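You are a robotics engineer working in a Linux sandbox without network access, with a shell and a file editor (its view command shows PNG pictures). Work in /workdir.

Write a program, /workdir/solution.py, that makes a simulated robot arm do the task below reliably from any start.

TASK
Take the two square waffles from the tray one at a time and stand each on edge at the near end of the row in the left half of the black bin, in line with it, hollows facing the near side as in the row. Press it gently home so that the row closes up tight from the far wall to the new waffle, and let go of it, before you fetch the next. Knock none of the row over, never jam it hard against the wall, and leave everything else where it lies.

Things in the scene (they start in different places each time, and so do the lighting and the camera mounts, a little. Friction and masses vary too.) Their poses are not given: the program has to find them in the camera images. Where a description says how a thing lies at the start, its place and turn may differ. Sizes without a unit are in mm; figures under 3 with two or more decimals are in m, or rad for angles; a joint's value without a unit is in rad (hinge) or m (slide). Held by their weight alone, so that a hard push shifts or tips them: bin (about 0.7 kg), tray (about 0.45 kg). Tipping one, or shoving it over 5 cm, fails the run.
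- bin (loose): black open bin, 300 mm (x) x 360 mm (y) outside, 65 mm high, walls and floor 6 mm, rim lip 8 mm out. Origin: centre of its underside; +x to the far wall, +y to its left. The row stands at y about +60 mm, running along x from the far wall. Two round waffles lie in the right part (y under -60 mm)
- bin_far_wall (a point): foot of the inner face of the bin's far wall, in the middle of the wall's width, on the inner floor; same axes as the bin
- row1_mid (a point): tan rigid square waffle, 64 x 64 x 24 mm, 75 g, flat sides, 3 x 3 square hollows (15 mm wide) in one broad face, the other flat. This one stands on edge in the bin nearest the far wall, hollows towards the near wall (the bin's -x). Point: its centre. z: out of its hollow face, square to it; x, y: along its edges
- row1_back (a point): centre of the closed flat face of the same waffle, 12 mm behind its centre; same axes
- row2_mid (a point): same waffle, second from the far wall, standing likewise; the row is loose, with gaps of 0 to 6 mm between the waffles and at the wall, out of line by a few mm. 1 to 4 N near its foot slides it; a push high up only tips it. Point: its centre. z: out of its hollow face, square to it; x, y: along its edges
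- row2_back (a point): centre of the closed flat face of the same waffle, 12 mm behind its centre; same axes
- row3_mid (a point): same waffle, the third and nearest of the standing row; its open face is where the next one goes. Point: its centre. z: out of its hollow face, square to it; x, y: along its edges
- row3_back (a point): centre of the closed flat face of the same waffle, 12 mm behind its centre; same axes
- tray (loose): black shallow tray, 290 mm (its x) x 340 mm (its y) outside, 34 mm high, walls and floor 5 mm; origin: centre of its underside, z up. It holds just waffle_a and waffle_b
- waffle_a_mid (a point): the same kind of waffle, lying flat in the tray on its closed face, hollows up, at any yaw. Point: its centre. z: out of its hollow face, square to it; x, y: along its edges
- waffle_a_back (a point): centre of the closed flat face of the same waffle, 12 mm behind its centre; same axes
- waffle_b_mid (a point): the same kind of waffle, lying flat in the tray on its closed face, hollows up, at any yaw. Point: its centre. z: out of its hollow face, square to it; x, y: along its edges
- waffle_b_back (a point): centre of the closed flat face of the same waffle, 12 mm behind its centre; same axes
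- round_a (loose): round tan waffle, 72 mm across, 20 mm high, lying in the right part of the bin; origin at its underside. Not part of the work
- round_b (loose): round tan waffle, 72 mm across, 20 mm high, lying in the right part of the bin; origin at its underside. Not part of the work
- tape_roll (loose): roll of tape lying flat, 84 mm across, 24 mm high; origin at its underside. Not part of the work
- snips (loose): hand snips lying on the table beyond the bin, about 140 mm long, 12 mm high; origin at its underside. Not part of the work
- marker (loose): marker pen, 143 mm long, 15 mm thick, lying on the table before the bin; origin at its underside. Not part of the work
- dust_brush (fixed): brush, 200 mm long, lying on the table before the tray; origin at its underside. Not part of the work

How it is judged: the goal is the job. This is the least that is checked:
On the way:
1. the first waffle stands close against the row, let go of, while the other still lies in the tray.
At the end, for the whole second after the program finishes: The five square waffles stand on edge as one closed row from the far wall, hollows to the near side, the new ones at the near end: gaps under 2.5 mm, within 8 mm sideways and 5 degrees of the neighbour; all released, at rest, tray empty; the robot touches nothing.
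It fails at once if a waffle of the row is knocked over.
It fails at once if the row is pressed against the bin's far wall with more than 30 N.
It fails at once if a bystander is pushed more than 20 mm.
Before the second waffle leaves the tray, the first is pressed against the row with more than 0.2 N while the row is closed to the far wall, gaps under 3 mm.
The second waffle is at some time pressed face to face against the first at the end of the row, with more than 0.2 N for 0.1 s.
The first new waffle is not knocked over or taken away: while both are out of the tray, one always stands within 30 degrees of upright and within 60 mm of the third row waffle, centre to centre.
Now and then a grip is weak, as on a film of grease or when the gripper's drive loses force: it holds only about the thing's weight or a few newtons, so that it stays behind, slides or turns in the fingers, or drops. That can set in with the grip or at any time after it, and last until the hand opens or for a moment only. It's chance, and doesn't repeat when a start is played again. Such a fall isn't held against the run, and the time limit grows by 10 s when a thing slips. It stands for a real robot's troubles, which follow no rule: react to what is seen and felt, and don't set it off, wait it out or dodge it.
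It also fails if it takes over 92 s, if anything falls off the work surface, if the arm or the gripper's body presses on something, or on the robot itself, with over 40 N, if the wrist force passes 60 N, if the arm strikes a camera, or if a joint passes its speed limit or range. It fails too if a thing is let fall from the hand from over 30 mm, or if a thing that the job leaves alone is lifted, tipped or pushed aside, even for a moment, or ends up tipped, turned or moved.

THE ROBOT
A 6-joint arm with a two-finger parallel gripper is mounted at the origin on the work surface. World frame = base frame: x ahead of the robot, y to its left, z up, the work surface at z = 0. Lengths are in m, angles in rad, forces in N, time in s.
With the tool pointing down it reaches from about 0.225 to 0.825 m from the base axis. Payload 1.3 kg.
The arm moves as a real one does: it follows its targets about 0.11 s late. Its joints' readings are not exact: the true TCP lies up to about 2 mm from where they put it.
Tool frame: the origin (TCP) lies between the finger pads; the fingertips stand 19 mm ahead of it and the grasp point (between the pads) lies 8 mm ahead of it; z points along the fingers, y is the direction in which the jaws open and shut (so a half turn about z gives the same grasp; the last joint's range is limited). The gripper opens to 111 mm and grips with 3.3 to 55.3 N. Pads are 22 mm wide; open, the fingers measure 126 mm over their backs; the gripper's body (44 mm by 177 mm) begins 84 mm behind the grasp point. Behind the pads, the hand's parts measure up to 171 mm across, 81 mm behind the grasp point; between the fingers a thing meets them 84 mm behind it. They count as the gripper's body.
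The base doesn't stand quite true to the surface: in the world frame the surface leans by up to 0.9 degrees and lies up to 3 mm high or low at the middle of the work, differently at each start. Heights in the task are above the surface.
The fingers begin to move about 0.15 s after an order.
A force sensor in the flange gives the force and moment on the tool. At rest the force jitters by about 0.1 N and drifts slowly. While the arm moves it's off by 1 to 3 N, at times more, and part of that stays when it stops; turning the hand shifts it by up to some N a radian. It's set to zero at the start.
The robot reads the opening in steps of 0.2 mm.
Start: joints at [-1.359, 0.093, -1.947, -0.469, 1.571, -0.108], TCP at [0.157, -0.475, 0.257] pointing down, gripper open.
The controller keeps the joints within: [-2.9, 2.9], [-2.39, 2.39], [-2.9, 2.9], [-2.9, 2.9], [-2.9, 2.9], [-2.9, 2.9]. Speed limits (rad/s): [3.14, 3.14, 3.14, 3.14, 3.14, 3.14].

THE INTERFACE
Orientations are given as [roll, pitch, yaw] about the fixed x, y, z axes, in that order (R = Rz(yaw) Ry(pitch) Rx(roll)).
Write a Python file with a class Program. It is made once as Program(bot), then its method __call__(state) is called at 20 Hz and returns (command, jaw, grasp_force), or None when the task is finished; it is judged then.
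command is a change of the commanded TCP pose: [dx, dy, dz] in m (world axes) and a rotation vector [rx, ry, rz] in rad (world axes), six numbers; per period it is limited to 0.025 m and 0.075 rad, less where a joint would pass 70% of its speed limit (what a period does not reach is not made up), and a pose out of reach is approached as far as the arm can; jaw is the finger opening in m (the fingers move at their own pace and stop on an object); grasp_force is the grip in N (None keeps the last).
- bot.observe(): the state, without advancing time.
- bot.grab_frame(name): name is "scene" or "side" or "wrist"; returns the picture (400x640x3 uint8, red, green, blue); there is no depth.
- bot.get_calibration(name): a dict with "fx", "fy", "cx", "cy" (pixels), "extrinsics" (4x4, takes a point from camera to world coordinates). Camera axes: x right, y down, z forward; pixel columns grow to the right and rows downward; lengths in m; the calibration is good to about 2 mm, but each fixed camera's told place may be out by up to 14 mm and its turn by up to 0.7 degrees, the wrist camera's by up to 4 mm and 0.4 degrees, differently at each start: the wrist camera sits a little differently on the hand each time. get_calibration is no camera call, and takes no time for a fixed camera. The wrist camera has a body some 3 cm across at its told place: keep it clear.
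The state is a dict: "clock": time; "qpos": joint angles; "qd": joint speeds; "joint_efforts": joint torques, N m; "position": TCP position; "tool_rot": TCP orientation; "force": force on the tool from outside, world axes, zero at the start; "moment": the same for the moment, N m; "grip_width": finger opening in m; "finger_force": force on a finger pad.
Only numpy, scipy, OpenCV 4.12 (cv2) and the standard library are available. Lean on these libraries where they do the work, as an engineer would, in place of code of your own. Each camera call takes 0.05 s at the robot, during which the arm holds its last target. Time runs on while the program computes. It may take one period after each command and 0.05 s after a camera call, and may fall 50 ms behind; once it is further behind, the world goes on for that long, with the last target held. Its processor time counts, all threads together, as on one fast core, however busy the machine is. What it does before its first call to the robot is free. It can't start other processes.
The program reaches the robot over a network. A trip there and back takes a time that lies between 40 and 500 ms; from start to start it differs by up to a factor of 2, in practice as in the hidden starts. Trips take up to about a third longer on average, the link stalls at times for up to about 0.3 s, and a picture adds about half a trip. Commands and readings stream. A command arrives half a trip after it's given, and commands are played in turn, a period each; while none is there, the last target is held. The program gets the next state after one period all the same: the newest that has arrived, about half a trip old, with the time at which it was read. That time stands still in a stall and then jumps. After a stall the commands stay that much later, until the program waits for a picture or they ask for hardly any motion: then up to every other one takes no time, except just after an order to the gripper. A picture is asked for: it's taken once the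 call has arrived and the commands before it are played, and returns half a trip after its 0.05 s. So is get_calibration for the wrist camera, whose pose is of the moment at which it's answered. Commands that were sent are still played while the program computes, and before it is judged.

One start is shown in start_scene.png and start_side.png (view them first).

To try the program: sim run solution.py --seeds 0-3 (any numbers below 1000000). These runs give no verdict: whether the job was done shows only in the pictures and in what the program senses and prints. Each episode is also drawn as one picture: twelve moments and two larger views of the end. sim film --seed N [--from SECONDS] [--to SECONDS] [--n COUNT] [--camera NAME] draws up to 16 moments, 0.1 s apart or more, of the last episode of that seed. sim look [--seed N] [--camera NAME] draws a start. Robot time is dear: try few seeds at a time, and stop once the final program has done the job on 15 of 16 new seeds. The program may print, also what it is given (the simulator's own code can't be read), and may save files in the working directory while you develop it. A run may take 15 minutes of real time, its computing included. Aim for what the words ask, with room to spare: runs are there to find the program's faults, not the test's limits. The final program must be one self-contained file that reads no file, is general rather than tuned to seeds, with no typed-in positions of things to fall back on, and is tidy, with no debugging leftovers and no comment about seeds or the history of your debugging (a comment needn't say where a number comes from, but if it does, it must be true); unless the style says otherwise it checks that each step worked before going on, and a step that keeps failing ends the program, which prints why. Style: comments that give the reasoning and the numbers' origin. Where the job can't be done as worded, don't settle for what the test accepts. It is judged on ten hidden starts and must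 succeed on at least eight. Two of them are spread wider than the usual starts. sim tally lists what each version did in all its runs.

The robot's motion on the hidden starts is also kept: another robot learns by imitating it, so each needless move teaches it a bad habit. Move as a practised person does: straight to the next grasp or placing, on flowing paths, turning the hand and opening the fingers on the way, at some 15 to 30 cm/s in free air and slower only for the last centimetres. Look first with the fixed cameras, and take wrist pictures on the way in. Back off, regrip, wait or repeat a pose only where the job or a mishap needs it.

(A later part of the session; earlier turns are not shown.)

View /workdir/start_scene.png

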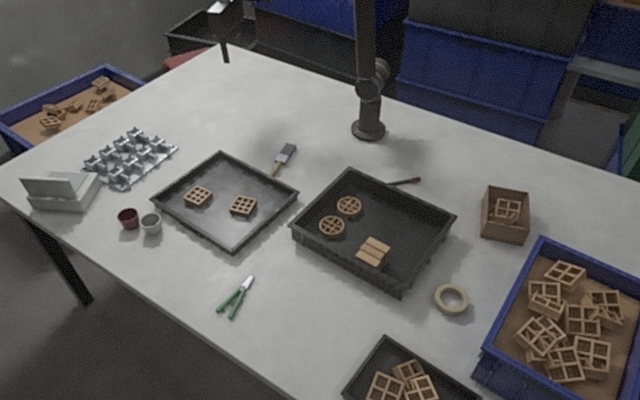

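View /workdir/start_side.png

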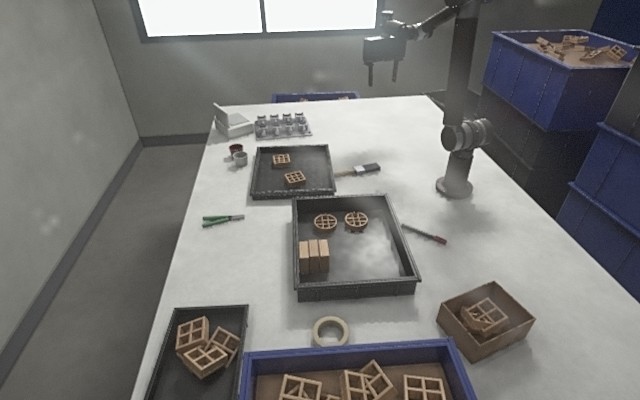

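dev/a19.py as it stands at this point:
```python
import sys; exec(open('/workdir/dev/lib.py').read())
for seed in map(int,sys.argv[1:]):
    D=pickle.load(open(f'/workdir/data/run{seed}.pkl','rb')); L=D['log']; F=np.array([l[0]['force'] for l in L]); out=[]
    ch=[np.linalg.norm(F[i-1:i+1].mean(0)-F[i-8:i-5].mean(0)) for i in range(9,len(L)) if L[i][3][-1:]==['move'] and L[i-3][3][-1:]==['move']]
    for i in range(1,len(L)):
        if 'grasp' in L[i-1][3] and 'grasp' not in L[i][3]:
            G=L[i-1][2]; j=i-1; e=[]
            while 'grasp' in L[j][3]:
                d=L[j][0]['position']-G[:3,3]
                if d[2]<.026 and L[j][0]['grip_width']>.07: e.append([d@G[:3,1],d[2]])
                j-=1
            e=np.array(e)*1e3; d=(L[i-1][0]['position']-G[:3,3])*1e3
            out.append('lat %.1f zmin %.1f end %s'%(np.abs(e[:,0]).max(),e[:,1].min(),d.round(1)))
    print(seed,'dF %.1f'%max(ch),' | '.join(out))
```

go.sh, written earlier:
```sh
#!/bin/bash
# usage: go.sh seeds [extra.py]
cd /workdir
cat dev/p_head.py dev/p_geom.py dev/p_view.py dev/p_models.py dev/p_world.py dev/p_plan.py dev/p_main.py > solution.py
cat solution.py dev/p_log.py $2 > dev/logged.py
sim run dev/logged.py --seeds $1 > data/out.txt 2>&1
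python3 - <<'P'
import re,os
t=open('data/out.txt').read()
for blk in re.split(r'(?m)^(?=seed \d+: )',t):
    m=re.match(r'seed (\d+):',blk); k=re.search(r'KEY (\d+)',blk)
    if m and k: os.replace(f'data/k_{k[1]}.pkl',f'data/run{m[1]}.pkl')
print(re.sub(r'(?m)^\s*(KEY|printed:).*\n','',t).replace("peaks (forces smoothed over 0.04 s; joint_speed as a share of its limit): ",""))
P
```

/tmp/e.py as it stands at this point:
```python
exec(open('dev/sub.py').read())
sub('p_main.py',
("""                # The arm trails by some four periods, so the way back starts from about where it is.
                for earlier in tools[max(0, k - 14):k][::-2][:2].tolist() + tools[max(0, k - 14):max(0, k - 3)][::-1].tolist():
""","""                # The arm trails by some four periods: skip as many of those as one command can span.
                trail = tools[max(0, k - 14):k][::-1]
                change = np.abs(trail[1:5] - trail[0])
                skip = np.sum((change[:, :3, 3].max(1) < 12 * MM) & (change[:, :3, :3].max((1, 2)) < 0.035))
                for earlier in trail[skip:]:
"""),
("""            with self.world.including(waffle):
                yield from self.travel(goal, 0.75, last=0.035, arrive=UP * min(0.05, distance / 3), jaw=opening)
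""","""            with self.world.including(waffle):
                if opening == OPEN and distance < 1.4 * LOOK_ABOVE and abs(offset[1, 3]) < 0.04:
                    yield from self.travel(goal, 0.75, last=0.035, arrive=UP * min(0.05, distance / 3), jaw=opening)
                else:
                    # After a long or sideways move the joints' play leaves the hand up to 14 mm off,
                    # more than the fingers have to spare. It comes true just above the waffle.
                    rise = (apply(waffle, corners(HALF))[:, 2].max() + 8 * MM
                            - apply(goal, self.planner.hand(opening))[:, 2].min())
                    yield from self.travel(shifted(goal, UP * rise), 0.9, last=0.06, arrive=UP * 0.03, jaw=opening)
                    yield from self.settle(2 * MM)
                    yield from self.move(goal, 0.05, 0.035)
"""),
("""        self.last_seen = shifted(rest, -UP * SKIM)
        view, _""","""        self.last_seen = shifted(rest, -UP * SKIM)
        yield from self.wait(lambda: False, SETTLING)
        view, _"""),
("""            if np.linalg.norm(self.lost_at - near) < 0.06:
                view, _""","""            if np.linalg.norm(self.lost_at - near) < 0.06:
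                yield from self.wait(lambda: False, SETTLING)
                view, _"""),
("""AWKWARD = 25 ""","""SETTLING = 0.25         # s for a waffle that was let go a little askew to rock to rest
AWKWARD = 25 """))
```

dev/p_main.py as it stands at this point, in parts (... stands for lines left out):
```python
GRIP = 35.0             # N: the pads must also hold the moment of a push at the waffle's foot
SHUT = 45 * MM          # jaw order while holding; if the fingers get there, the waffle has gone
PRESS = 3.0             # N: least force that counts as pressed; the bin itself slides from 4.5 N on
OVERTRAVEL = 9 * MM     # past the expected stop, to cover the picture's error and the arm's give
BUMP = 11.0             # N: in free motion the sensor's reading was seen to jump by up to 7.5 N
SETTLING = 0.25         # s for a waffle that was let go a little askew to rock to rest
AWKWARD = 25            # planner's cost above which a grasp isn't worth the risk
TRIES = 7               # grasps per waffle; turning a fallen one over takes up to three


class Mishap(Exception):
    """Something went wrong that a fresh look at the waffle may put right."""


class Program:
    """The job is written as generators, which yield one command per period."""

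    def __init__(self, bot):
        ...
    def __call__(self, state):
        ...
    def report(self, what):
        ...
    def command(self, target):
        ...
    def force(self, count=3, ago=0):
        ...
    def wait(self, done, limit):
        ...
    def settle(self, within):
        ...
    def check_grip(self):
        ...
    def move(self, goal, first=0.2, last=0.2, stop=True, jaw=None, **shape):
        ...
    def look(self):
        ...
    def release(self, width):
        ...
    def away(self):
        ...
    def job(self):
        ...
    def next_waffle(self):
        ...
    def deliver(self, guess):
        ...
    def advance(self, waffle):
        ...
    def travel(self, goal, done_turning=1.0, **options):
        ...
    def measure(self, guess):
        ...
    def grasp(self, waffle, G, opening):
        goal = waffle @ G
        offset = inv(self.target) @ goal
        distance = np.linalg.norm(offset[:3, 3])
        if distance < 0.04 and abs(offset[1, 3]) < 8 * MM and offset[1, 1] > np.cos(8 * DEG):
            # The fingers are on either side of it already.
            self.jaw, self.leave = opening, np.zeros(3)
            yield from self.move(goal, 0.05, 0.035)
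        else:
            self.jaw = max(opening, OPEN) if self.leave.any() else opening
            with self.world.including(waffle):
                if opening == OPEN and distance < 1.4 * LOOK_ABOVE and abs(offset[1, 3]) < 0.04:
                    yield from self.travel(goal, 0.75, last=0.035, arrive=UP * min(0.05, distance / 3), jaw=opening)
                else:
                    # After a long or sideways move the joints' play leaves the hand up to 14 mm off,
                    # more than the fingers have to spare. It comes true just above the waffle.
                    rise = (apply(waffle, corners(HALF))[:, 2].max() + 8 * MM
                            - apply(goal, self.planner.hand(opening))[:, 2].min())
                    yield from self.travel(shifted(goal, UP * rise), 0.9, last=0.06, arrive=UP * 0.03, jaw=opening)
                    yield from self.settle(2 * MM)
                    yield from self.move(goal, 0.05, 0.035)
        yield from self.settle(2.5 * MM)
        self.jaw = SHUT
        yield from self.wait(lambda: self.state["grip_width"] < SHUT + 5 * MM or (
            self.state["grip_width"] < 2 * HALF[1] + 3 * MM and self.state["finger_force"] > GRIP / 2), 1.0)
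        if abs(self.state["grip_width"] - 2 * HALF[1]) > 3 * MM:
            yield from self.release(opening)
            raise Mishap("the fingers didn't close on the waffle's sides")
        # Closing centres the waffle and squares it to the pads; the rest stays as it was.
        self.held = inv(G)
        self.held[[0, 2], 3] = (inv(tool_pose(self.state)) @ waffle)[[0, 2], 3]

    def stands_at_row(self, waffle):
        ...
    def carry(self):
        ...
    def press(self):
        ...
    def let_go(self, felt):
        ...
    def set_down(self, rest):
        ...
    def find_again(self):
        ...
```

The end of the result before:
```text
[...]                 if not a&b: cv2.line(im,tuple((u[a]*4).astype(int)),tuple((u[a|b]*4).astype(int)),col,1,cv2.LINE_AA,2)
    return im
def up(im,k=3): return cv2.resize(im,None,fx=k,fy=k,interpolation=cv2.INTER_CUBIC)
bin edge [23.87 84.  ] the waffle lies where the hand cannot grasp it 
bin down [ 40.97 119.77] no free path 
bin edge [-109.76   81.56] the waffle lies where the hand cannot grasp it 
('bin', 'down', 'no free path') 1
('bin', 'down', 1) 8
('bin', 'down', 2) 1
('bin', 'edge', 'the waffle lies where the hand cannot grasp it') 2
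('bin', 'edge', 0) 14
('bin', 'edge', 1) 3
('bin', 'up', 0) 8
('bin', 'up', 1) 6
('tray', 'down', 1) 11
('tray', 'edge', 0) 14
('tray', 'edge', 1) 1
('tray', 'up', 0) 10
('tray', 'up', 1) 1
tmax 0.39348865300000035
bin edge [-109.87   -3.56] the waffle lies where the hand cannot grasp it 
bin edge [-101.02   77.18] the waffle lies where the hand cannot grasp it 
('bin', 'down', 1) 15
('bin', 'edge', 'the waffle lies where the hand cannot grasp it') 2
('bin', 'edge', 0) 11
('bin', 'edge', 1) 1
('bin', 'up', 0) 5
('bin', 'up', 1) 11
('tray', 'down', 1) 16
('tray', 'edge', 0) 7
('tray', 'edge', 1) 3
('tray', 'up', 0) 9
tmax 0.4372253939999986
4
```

```bash
cd /workdir && dev/go.sh 11,14,16,17 dev/inj_drop.py
```

```text
seed 11: ran (37.53 s, 1.13 s of it while the program computed)
  {'wrist_N': 7.55, 'joint_speed': 0.47}
    inject (np.int64(1), 1.7191885806569043)
       let_go t=11.0 felt=True slack 7.8->0.7 press-x err 0.6 z 1.9 bin moved [ 1.6  2.5 -0.3] y [60.9, 59.2, 60.9, 60.9] yaw [0.0, -0.8, 0.1, 1.2]
    19.8 s: the waffle has shifted in the fingers
    22.6 s: the waffle didn't stay as it was put down
       let_go t=35.0 felt=True slack 0.2->0.6 press-x err 0.3 z 0.7 bin moved [ 1.3 -0.1 -1.1] y [60.6, 59.0, 60.7, 60.6, 62.3] yaw [-0.1, -0.4, 0.0, 0.3, 0.2]
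seed 14: ran (48.57 s, 1.52 s of it while the program computed)
  {'wrist_N': 7.41, 'joint_speed': 0.45}
    inject (np.int64(1), 2.6024468196145665)
       let_go t=11.2 felt=True slack 8.5->1.0 press-x err 0.4 z 1.7 bin moved [ 2.   0.3 -0.9] y [61.0, 62.1, 62.1, 63.4] yaw [-0.4, -0.5, 0.0, 0.1]
    20.3 s: the waffle slipped out of the fingers
    23.9 s: the waffle has to be laid another way first
    31.9 s: the waffle has to be laid another way first
       let_go t=46.0 felt=True slack 0.1->0.0 press-x err 0.5 z 1.5 bin moved [ 0.8  0.5 -1.3] y [60.8, 62.3, 62.4, 63.7, 66.1] yaw [0.1, -0.2, -0.6, -0.0, 2.3]
seed 16: ran (38.65 s, 1.48 s of it while the program computed)
  {'wrist_N': 8.48, 'joint_speed': 0.4}
    inject (np.int64(0), 1.234980654371623)
    6.4 s: the waffle slipped out of the fingers
    16.9 s: the waffle has shifted in the fingers
       let_go t=24.8 felt=True slack 10.0->0.4 press-x err -0.4 z 1.9 bin moved [ 0.6  0.5 -0.1] y [58.0, 61.1, 61.8, 61.6] yaw [-0.6, 0.1, -0.1, 0.3]
       let_go t=36.1 felt=True slack 0.0->1.0 press-x err -1.2 z 1.9 bin moved [ 0.9  1.3 -0.4] y [57.8, 60.9, 61.8, 61.7, 61.8] yaw [0.2, 0.6, -0.2, -0.2, 0.9]
seed 17: ran (37.41 s, 1.14 s of it while the program computed)
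  {'wrist_N': 7.97, 'joint_speed': 0.43}
    inject (np.int64(1), 2.281399981938398)
       let_go t=10.3 felt=True slack 8.3->0.1 press-x err -0.2 z 2.0 bin moved [0.6 2.  0. ] y [56.0, 62.6, 60.1, 59.7] yaw [0.2, -0.2, -0.1, 0.2]
    17.1 s: the waffle slipped out of the fingers
    22.0 s: the waffle slipped out of the fingers
       let_go t=34.9 felt=True slack 0.0->0.1 press-x err -0.2 z 1.9 bin moved [0.3 0.8 0.5] y [56.4, 62.9, 60.5, 59.9, 60.4] yaw [-0.7, 0.1, -0.1, -0.0, 0.0]
seed 11 drawn, picture: /workdir/pics/film_46_11.png
seed 14 drawn, picture: /workdir/pics/film_46_14.png
seed 16 drawn, picture: /workdir/pics/film_46_16.png
seed 17 drawn, picture: /workdir/pics/film_46_17.png
4 run
```

View /workdir/pics/film_46_14.png

```bash
cd /workdir && cat dev/show.py; python3 dev/a19.py 11 14 16 17; python3 dev/show.py 16 time | head -60;  python3 dev/show.py 17 time | head -60
```

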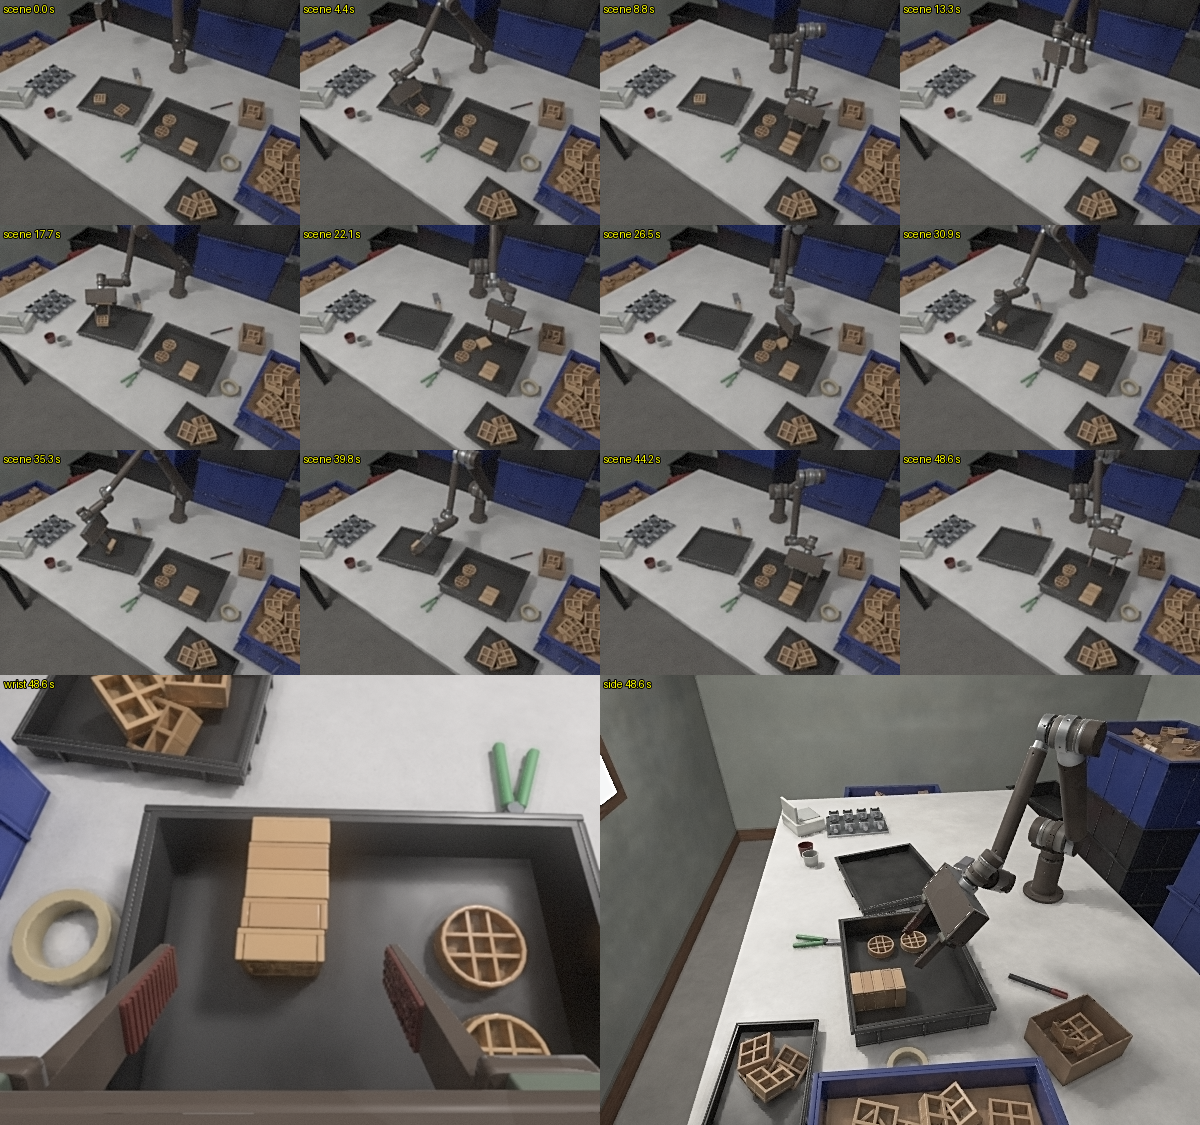

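```text
import sys; exec(open('/workdir/dev/lib.py').read())
seed=sys.argv[1]; D=pickle.load(open(f'/workdir/data/run{seed}.pkl','rb'))
if 'pics' in sys.argv:
    o=[]
    for i,p in enumerate(D['pics'][2:]):
        im=p['im'].copy(); cv2.putText(im,f"{i+2} {p['st']['clock']:.1f} {p['phase']}",(5,15),0,.5,(255,255,0)); o.append(im)
    o+=[o[0]*0]*(-len(o)%3); cv2.imwrite('/workdir/pics/m.png',np.vstack([np.hstack(o[i:i+3]) for i in range(0,len(o),3)])[...,::-1])
last=None
for st,c,T,stack in D['log']:
    if stack!=last and 'time' in sys.argv: print(round(st['clock'],2),'/'.join(stack))
    last=stack
    if any(a in stack for a in sys.argv[2:]): print('   ',round(st['clock'],2),stack[-1],'cmd',T[:3,3]*1e3,'err',(st['position']-T[:3,3])*1e3,'F',st['force'],'w',round(st['grip_width']*1e3,1),round(st['finger_force'],1))
11 dF 3.0 lat 3.4 zmin 0.3 end [ 0.1 -0.6  0.2] | lat 1.4 zmin 0.3 end [0.3 0.1 0.3] | lat 4.2 zmin 0.3 end [0.5 0.3 0.3]
14 dF 3.1 lat 2.7 zmin 0.3 end [ 0.2 -0.6  0.2] | lat 1.1 zmin 0.3 end [ 0.2 -0.2  0.3] | lat 5.7 zmin 0.3 end [0.3 0.5 0.3] | lat 3.1 zmin -1.5 end [0.2 0.  0.1] | lat 2.9 zmin -7.0 end [ 0.2  0.3 -0.1]
16 dF 4.1 lat 2.5 zmin 0.3 end [-0.4 -1.1  0.3] | lat 1.0 zmin 0.2 end [ 0.3 -0.   0.2] | lat 1.4 zmin -4.0 end [ 0.2 -0.2 -0.1] | lat 0.3 zmin 0.2 end [0.2 0.1 0.2]
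17 dF 4.8 lat 3.3 zmin 0.2 end [ 0.2 -0.1  0.2] | lat 0.1 zmin 0.3 end [ 0.2 -0.1  0.2] | lat 2.0 zmin 0.2 end [1.1 1.8 0.1] | lat 6.9 zmin 0.3 end [ 0.3 -0.1  0.2]
0.0 deliver/measure/travel/move
2.49 deliver/measure/look/settle/wait
2.94 deliver/advance/grasp/travel/move
4.11 deliver/advance/grasp/settle/wait
4.16 deliver/advance/grasp/wait
4.56 deliver/advance/carry/move
6.41 deliver/find_again/release/wait
6.91 deliver/find_again/travel/move
8.11 deliver/find_again/look/settle/wait
8.36 deliver/find_again/travel/move
9.53 deliver/find_again/look/settle/wait
9.82 deliver/advance/grasp/travel/move
13.5 deliver/advance/grasp/settle/wait
13.6 deliver/advance/grasp/wait
14.0 deliver/advance/carry/move
16.7 deliver/advance/carry/look/settle/wait
16.95 deliver/advance/set_down/move
17.85 deliver/advance/set_down
18.45 deliver/advance/set_down/settle/wait
18.6 deliver/advance/set_down/release/wait
18.95 deliver/advance/set_down/wait
19.2 deliver/advance/grasp/move
19.82 deliver/advance/grasp/settle/wait
20.07 deliver/advance/grasp/wait
20.47 deliver/advance/carry/move
21.32 deliver/advance/carry/look/settle/wait
21.77 deliver/advance/press/move
22.78 deliver/advance/press
24.28 deliver/advance/let_go/let_go/release/wait
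24.63 deliver/advance/let_go/let_go/look/settle/wait
24.83 deliver/measure/travel/move
28.56 deliver/measure/look/settle/wait
28.86 deliver/advance/grasp/travel/move
29.98 deliver/advance/grasp/settle/wait
30.07 deliver/advance/grasp/wait
30.48 deliver/advance/carry/move
33.58 deliver/advance/carry/look/settle/wait
33.83 deliver/advance/press/move
34.9 deliver/advance/press
35.7 deliver/advance/let_go/let_go/release/wait
36.05 deliver/advance/let_go/let_go/look/settle/wait
36.1 move
37.23 
0.0 deliver/measure/travel/move
2.45 deliver/measure/look/settle/wait
2.65 deliver/advance/grasp/travel/move
3.78 deliver/advance/grasp/settle/wait
3.88 deliver/advance/grasp/wait
4.28 deliver/advance/carry/move
7.18 deliver/advance/carry/look/settle/wait
7.53 deliver/advance/press/move
8.59 deliver/advance/press
9.94 deliver/advance/let_go/let_go/release/wait
10.34 deliver/measure/travel/move
14.32 deliver/measure/look/settle/wait
14.72 deliver/advance/grasp/travel/move
15.91 deliver/advance/grasp/settle/wait
16.01 deliver/advance/grasp/wait
16.41 deliver/advance/carry/move
17.11 deliver/find_again/release/wait
17.61 deliver/find_again/wait
17.86 deliver/advance/grasp/travel/move
19.24 deliver/advance/grasp/settle/wait
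19.34 deliver/advance/grasp/wait
19.74 deliver/advance/carry/move
21.99 deliver/find_again/release/wait
22.49 deliver/find_again/travel/move
23.79 deliver/find_again/look/settle/wait
24.14 deliver/find_again/travel/move
25.5 deliver/find_again/look/settle/wait
25.75 deliver/advance/grasp/travel/move
29.23 deliver/advance/grasp/settle/wait
29.33 deliver/advance/grasp/wait
29.73 deliver/advance/carry/move
32.33 deliver/advance/carry/look/settle/wait
32.53 deliver/advance/press/move
33.57 deliver/advance/press
34.47 deliver/advance/let_go/let_go/release/wait
34.87 move
35.95
```

```bash
cd /workdir && cat dev/a12.py | head -30; cat dev/sh2.py; python3 dev/show.py 16 pics; python3 - <<'E'
import pickle
for s in (11,16):
    D=pickle.load(open(f'data/run{s}.pkl','rb')); print([(i,round(p['st']['clock'],1),p['phase']) for i,p in enumerate(D['pics'])])
E
```

View /workdir/pics/m.png

```text
import sys; exec(open('/workdir/dev/lib.py').read())
def load(D,i):
    p=D['pics'][i]; w=World.__new__(World); w.__dict__=pickle.loads(p['world']); tool=tool_pose(p['st'])
    v=View(p['im'],D['cal']['wrist'],tool@D['camera']); hide_hand(v,tool,p['st']['grip_width']); return p,w,v,tool
if __name__=='__main__':
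  o=[]
  for seed,i in [(1,3),(1,4),(3,6),(3,7),(2,6),(2,7)]:
    D=pickle.load(open(f'/workdir/data/run{seed}.pkl','rb')); p,w,v,tool=load(D,i)
    held=[] if p['held'] is None else [measure_held(v,tool,tool@p['held'],w.row_poses())]
    w.measure_row(v,held); print(seed,i,w.slack()*1e3,[round((FAR_WALL-T[0,3])*1e3-12-24*k,1) for k,T in enumerate(w.row)], w.bin[:3,3]*1e3)
    im=draw(up(p['im']),v,[(T,HALF) for T in w.row_poses()+held]+[(shifted(w.bin,UP*.065),np.array([.158,.188,0])),(shifted(w.bin,UP*.065),np.array([.144,.174,0]))])
    o.append(im[100:950,580:1220])
  cv2.imwrite('/workdir/pics/m.png',np.vstack([np.hstack(o[:3]),np.hstack(o[3:])])[...,::-1])
import sys; __name__='x'; exec(open('/workdir/dev/a12.py').read())
o=[]
for arg in sys.argv[1:]:
    seed,r=arg.split(':'); a,b=map(int,r.split('-')); D=pickle.load(open(f'/workdir/data/run{seed}.pkl','rb'))
    for i in range(a,min(b+1,len(D['pics']))):
        p,w,v,tool=load(D,i); im=p['im'].copy()
        if p['n']=='wrist': draw(im,v,[(T,HALF) for T in w.row_poses()+([] if p['held'] is None else [tool@p['held']])],1)
        cv2.putText(im,f"{seed}:{i} {p['st']['clock']:.1f} {p['phase']}",(5,15),0,.5,(255,255,0)); o.append(im)
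o+=[o[0]*0]*(-len(o)%3); cv2.imwrite('/workdir/pics/m.png',np.vstack([np.hstack(o[i:i+3]) for i in range(0,len(o),3)])[...,::-1])
[(0, 0.1, '__call__/__call__/job'), (1, 0.2, '__call__/__call__/job'), (2, 3.3, 'deliver/measure/look'), (3, 8.0, 'advance/carry/look'), (4, 11.1, 'let_go/let_go/look'), (5, 15.0, 'deliver/measure/look'), (6, 20.0, 'advance/carry/look'), (7, 22.7, 'advance/set_down/look'), (8, 23.9, 'deliver/find_again/look'), (9, 32.5, 'advance/carry/look'), (10, 35.1, 'let_go/let_go/look'), (11, 36.1, 'end')]
[(0, 0.1, '__call__/__call__/job'), (1, 0.2, '__call__/__call__/job'), (2, 3.1, 'deliver/measure/look'), (3, 8.5, 'deliver/find_again/look'), (4, 9.9, 'deliver/find_again/look'), (5, 17.1, 'advance/carry/look'), (6, 19.3, 'advance/set_down/look'), (7, 21.9, 'advance/carry/look'), (8, 24.9, 'let_go/let_go/look'), (9, 29.0, 'deliver/measure/look'), (10, 33.9, 'advance/carry/look'), (11, 36.2, 'let_go/let_go/look'), (12, 37.2, 'end')]
```

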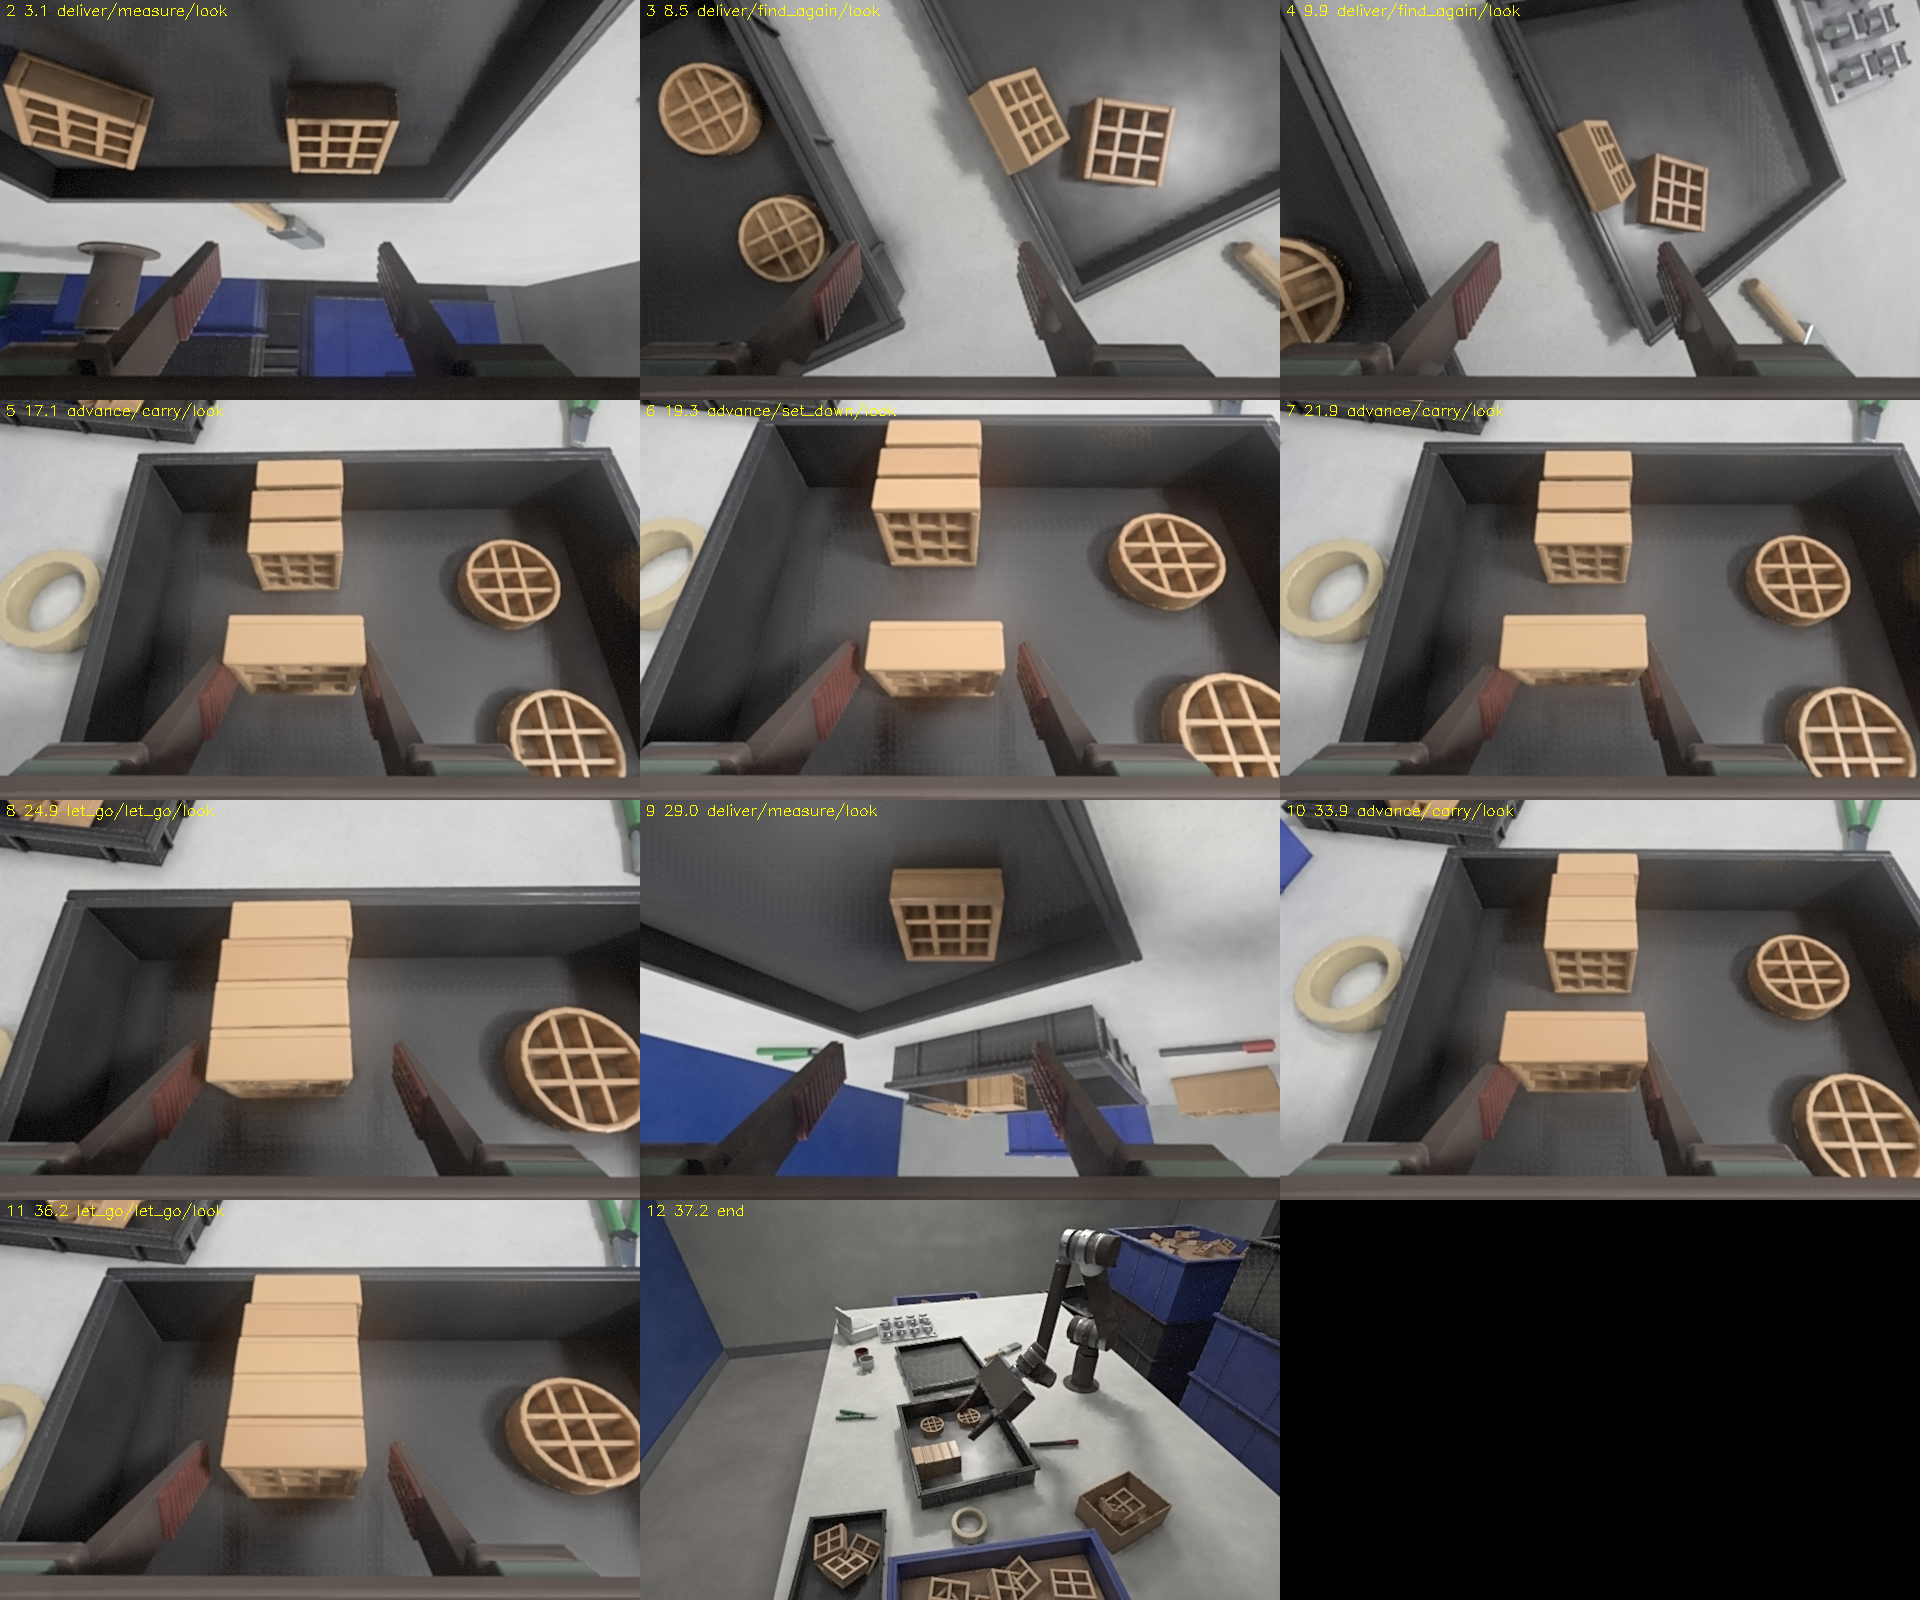

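```bash
cd /workdir && cat > /tmp/a.py <<'E'
__name__='x'; exec(open('/workdir/dev/a12.py').read())
for seed,i in ((16,5),(16,7),(16,10),(11,6),(11,9),(14,3),(17,3)):
    D=pickle.load(open(f'/workdir/data/run{seed}.pkl','rb')); p,w,v,tool=load(D,i)
    if p['held'] is None: continue
    seen=measure_held(v,tool,tool@p['held'],w.row_poses()); w.measure_row(v,[seen]); pl=Planner(w,D['camera'])
    for G in (inv(p['held']),inv(seen)@tool):
        tips=apply(G,np.array([[x,0,TIP] for x in (-PAD_HALF,PAD_HALF)]))
        print(seed,i,'tilt %.1f'%(np.arcsin(-G[2,2])/DEG),G[:3,3]*1e3,'tips',tips[:,2]*1e3,'cost',pl.placing_cost(G[None])[0])
E
python3 /tmp/a.py; python3 dev/sh2.py 11:6-9
```

View /workdir/pics/m.png

```text
16 5 tilt 37.0 [12.85 -0.   13.45] tips [10.8  -6.77] cost [0.]
16 5 tilt 43.0 [17.17 -0.17 13.7 ] tips [ 8.78 -7.3 ] cost [inf]
16 7 tilt 37.0 [12.67 -0.   13.01] tips [10.36 -7.21] cost [0.]
16 7 tilt 36.8 [12.44 -0.3  12.58] tips [10.   -7.61] cost [0.]
16 10 tilt 43.0 [11.5  -0.   14.16] tips [ 9.25 -6.84] cost [1.19]
16 10 tilt 42.7 [11.21 -0.27 13.  ] tips [ 8.21 -7.97] cost [1.23]
11 6 tilt 40.0 [12.45 -0.   13.92] tips [10.13 -6.72] cost [0.]
11 6 tilt 17.3 [25.06  1.35 20.58] tips [25.41  4.43] cost [0.]
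11 9 tilt 44.5 [10.95 -0.   14.41] tips [ 8.94 -6.75] cost [4.22]
11 9 tilt 44.0 [13.62 -0.3  15.6 ] tips [10.3  -5.52] cost [2.3]
14 3 tilt 40.0 [12.83 -0.   13.83] tips [10.05 -6.81] cost [0.38]
14 3 tilt 39.2 [13.19 -0.26 13.21] tips [ 9.72 -7.33] cost [0.]
17 3 tilt 38.5 [12.56 -0.   13.58] tips [10.37 -6.85] cost [0.01]
17 3 tilt 39.2 [12.   -0.45 12.76] tips [ 9.28 -7.77] cost [0.31]
```

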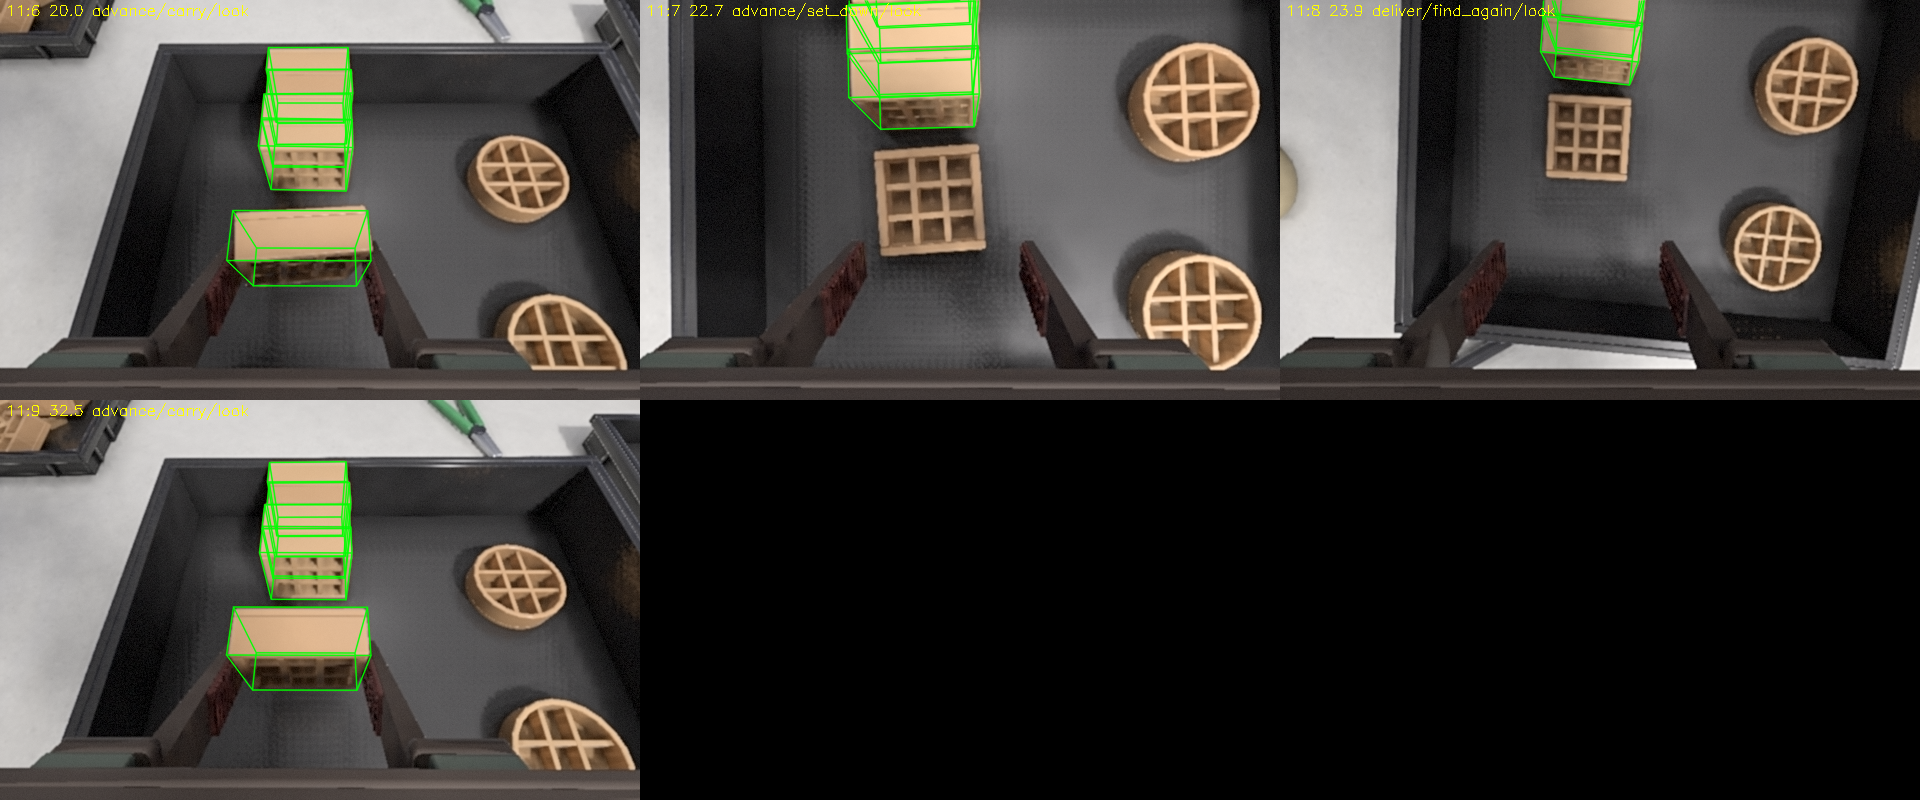

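```bash
cd /workdir && cat > /tmp/e.py <<'E'
exec(open('dev/sub.py').read())
sub('p_main.py',
("""                if opening == OPEN and distance < 1.4 * LOOK_ABOVE and abs(offset[1, 3]) < 0.04:
""","""                if opening == OPEN and distance < 1.4 * LOOK_ABOVE and abs(offset[1, 3]) < 0.04 and turned < 25 * DEG:
"""),
("""        distance = np.linalg.norm(offset[:3, 3])
        if distance < 0.04 and""","""        distance, turned = np.linalg.norm(offset[:3, 3]), Rotation.from_matrix(offset[:3, :3]).magnitude()
        if distance < 0.04 and"""),
("class Mishap(Exception):","class Mishap(Failure):"))
E
python3 /tmp/e.py; cat > dev/wide.py <<'E'
__name__='x'; exec(open('/workdir/dev/a12.py').read())
import collections
Ds=[pickle.load(open(f'/workdir/data/run{s}.pkl','rb')) for s in range(18)]
W=[]
for D in Ds:
    w=World.__new__(World); w.__dict__=pickle.loads(D['pics'][2]['world']); W.append(w)
yaw=lambda T:np.arctan2(T[1,0],T[0,0])
B=np.array([[*w.bin[:2,3],yaw(w.bin)] for w in W]); T=np.array([[*w.tray[:2,3],(yaw(w.tray)+np.pi/4)%(np.pi)-np.pi/4] for w in W])
for A in (B,T): print(A.min(0)*[1e3,1e3,1/DEG],A.max(0)*[1e3,1e3,1/DEG])
L=np.array([(inv(w.tray)@w.loose[0])[:2,3] for w in W]); print(L*1e3)
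rng=np.random.default_rng(int(sys.argv[1])); k=float(sys.argv[2]); res=collections.Counter()
for n in range(int(sys.argv[3])):
    i=rng.integers(18); w=World.__new__(World); w.__dict__=pickle.loads(Ds[i]['pics'][2]['world'])
    f=lambda A:(A.min(0)+A.max(0))/2+k*(A.max(0)-A.min(0))/2*rng.uniform(-1,1,3)
    while True:
        b,t=f(B),f(T); w.bin=pose([*b[:2],0],turn(2,b[2])); w.tray=pose([*t[:2],0],turn(2,t[2]))
        if np.linalg.norm(b[:2]-t[:2])>.37: break
    while True:
        c=rng.uniform(-1,1,(2,2))*[.075,.1]
        if np.linalg.norm(c[0]-c[1])>.1: break
    ws=[w.tray@pose([*p,.017],turn(2,rng.uniform(0,7))) for p in c]
    pl=Planner(w,Ds[i]['camera']); cs=[]
    for j in (0,1): w.loose=[ws[1-j]]; cs.append(pl.direct_grasp(ws[j])[0])
    order=np.argsort(cs); at=forward(Q_START); r='ok'
    try:
        for m,j in enumerate(order):
            w.loose=[ws[1-j]]*(m==0); cost,side,G=pl.direct_grasp(ws[j])
            if cost>25: r='awkward%d'%m; print(r,round(cost,1),b*[1e3,1e3,1/DEG],t*[1e3,1e3,1/DEG],c[j]*1e3,pl.placing_cost(grasps(np.arange(34,47,3)*DEG)[:,0,0])[0]); break
            with w.including(ws[j]): pl.path(at,shifted(side@G,UP*.09),OPEN,UP*.05*m)
            h,at=pl.placing(G); pl.path(side@G,h,.064,UP*.05,UP*.03,inv(G),(.1,.95)); pl.q_now=inverse(at)
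            if pl.placing_cost(G[None])[0][0]>8: r='tight'
            w.row=[shifted(R,[FAR_WALL-(k_+.5)*THICK-R[0,3],0,0]) for k_,R in enumerate(w.row+w.row[-1:])]
    except Failure as e: r=str(e); print(r,b,t)
    res[r]+=1
print(res)
E
python3 dev/wide.py 0 1.6 150
```

```text
[436.49 123.    -5.72] [556.53 328.17   5.41]
[ 461.78 -293.22  -16.1 ] [ 595.55 -119.09   14.04]
[[-71.59 -88.34]
 [ 16.81 -63.66]
 [-83.85  69.  ]
 [-18.23  69.94]
 [ 17.41 -39.08]
 [-38.07 -84.06]
 [ 22.85  71.91]
 [-71.1  -85.67]
 [ -2.89 -84.46]
 [ 27.58 -83.07]
 [-58.6  -67.26]
 [-38.69 -87.41]
 [-49.68 -51.91]
 [ 52.96 -68.14]
 [ 33.01 -94.42]
 [-19.65 -77.  ]
 [-71.58  69.13]
 [ 25.62 -32.7 ]]
Counter({'ok': 150})
```

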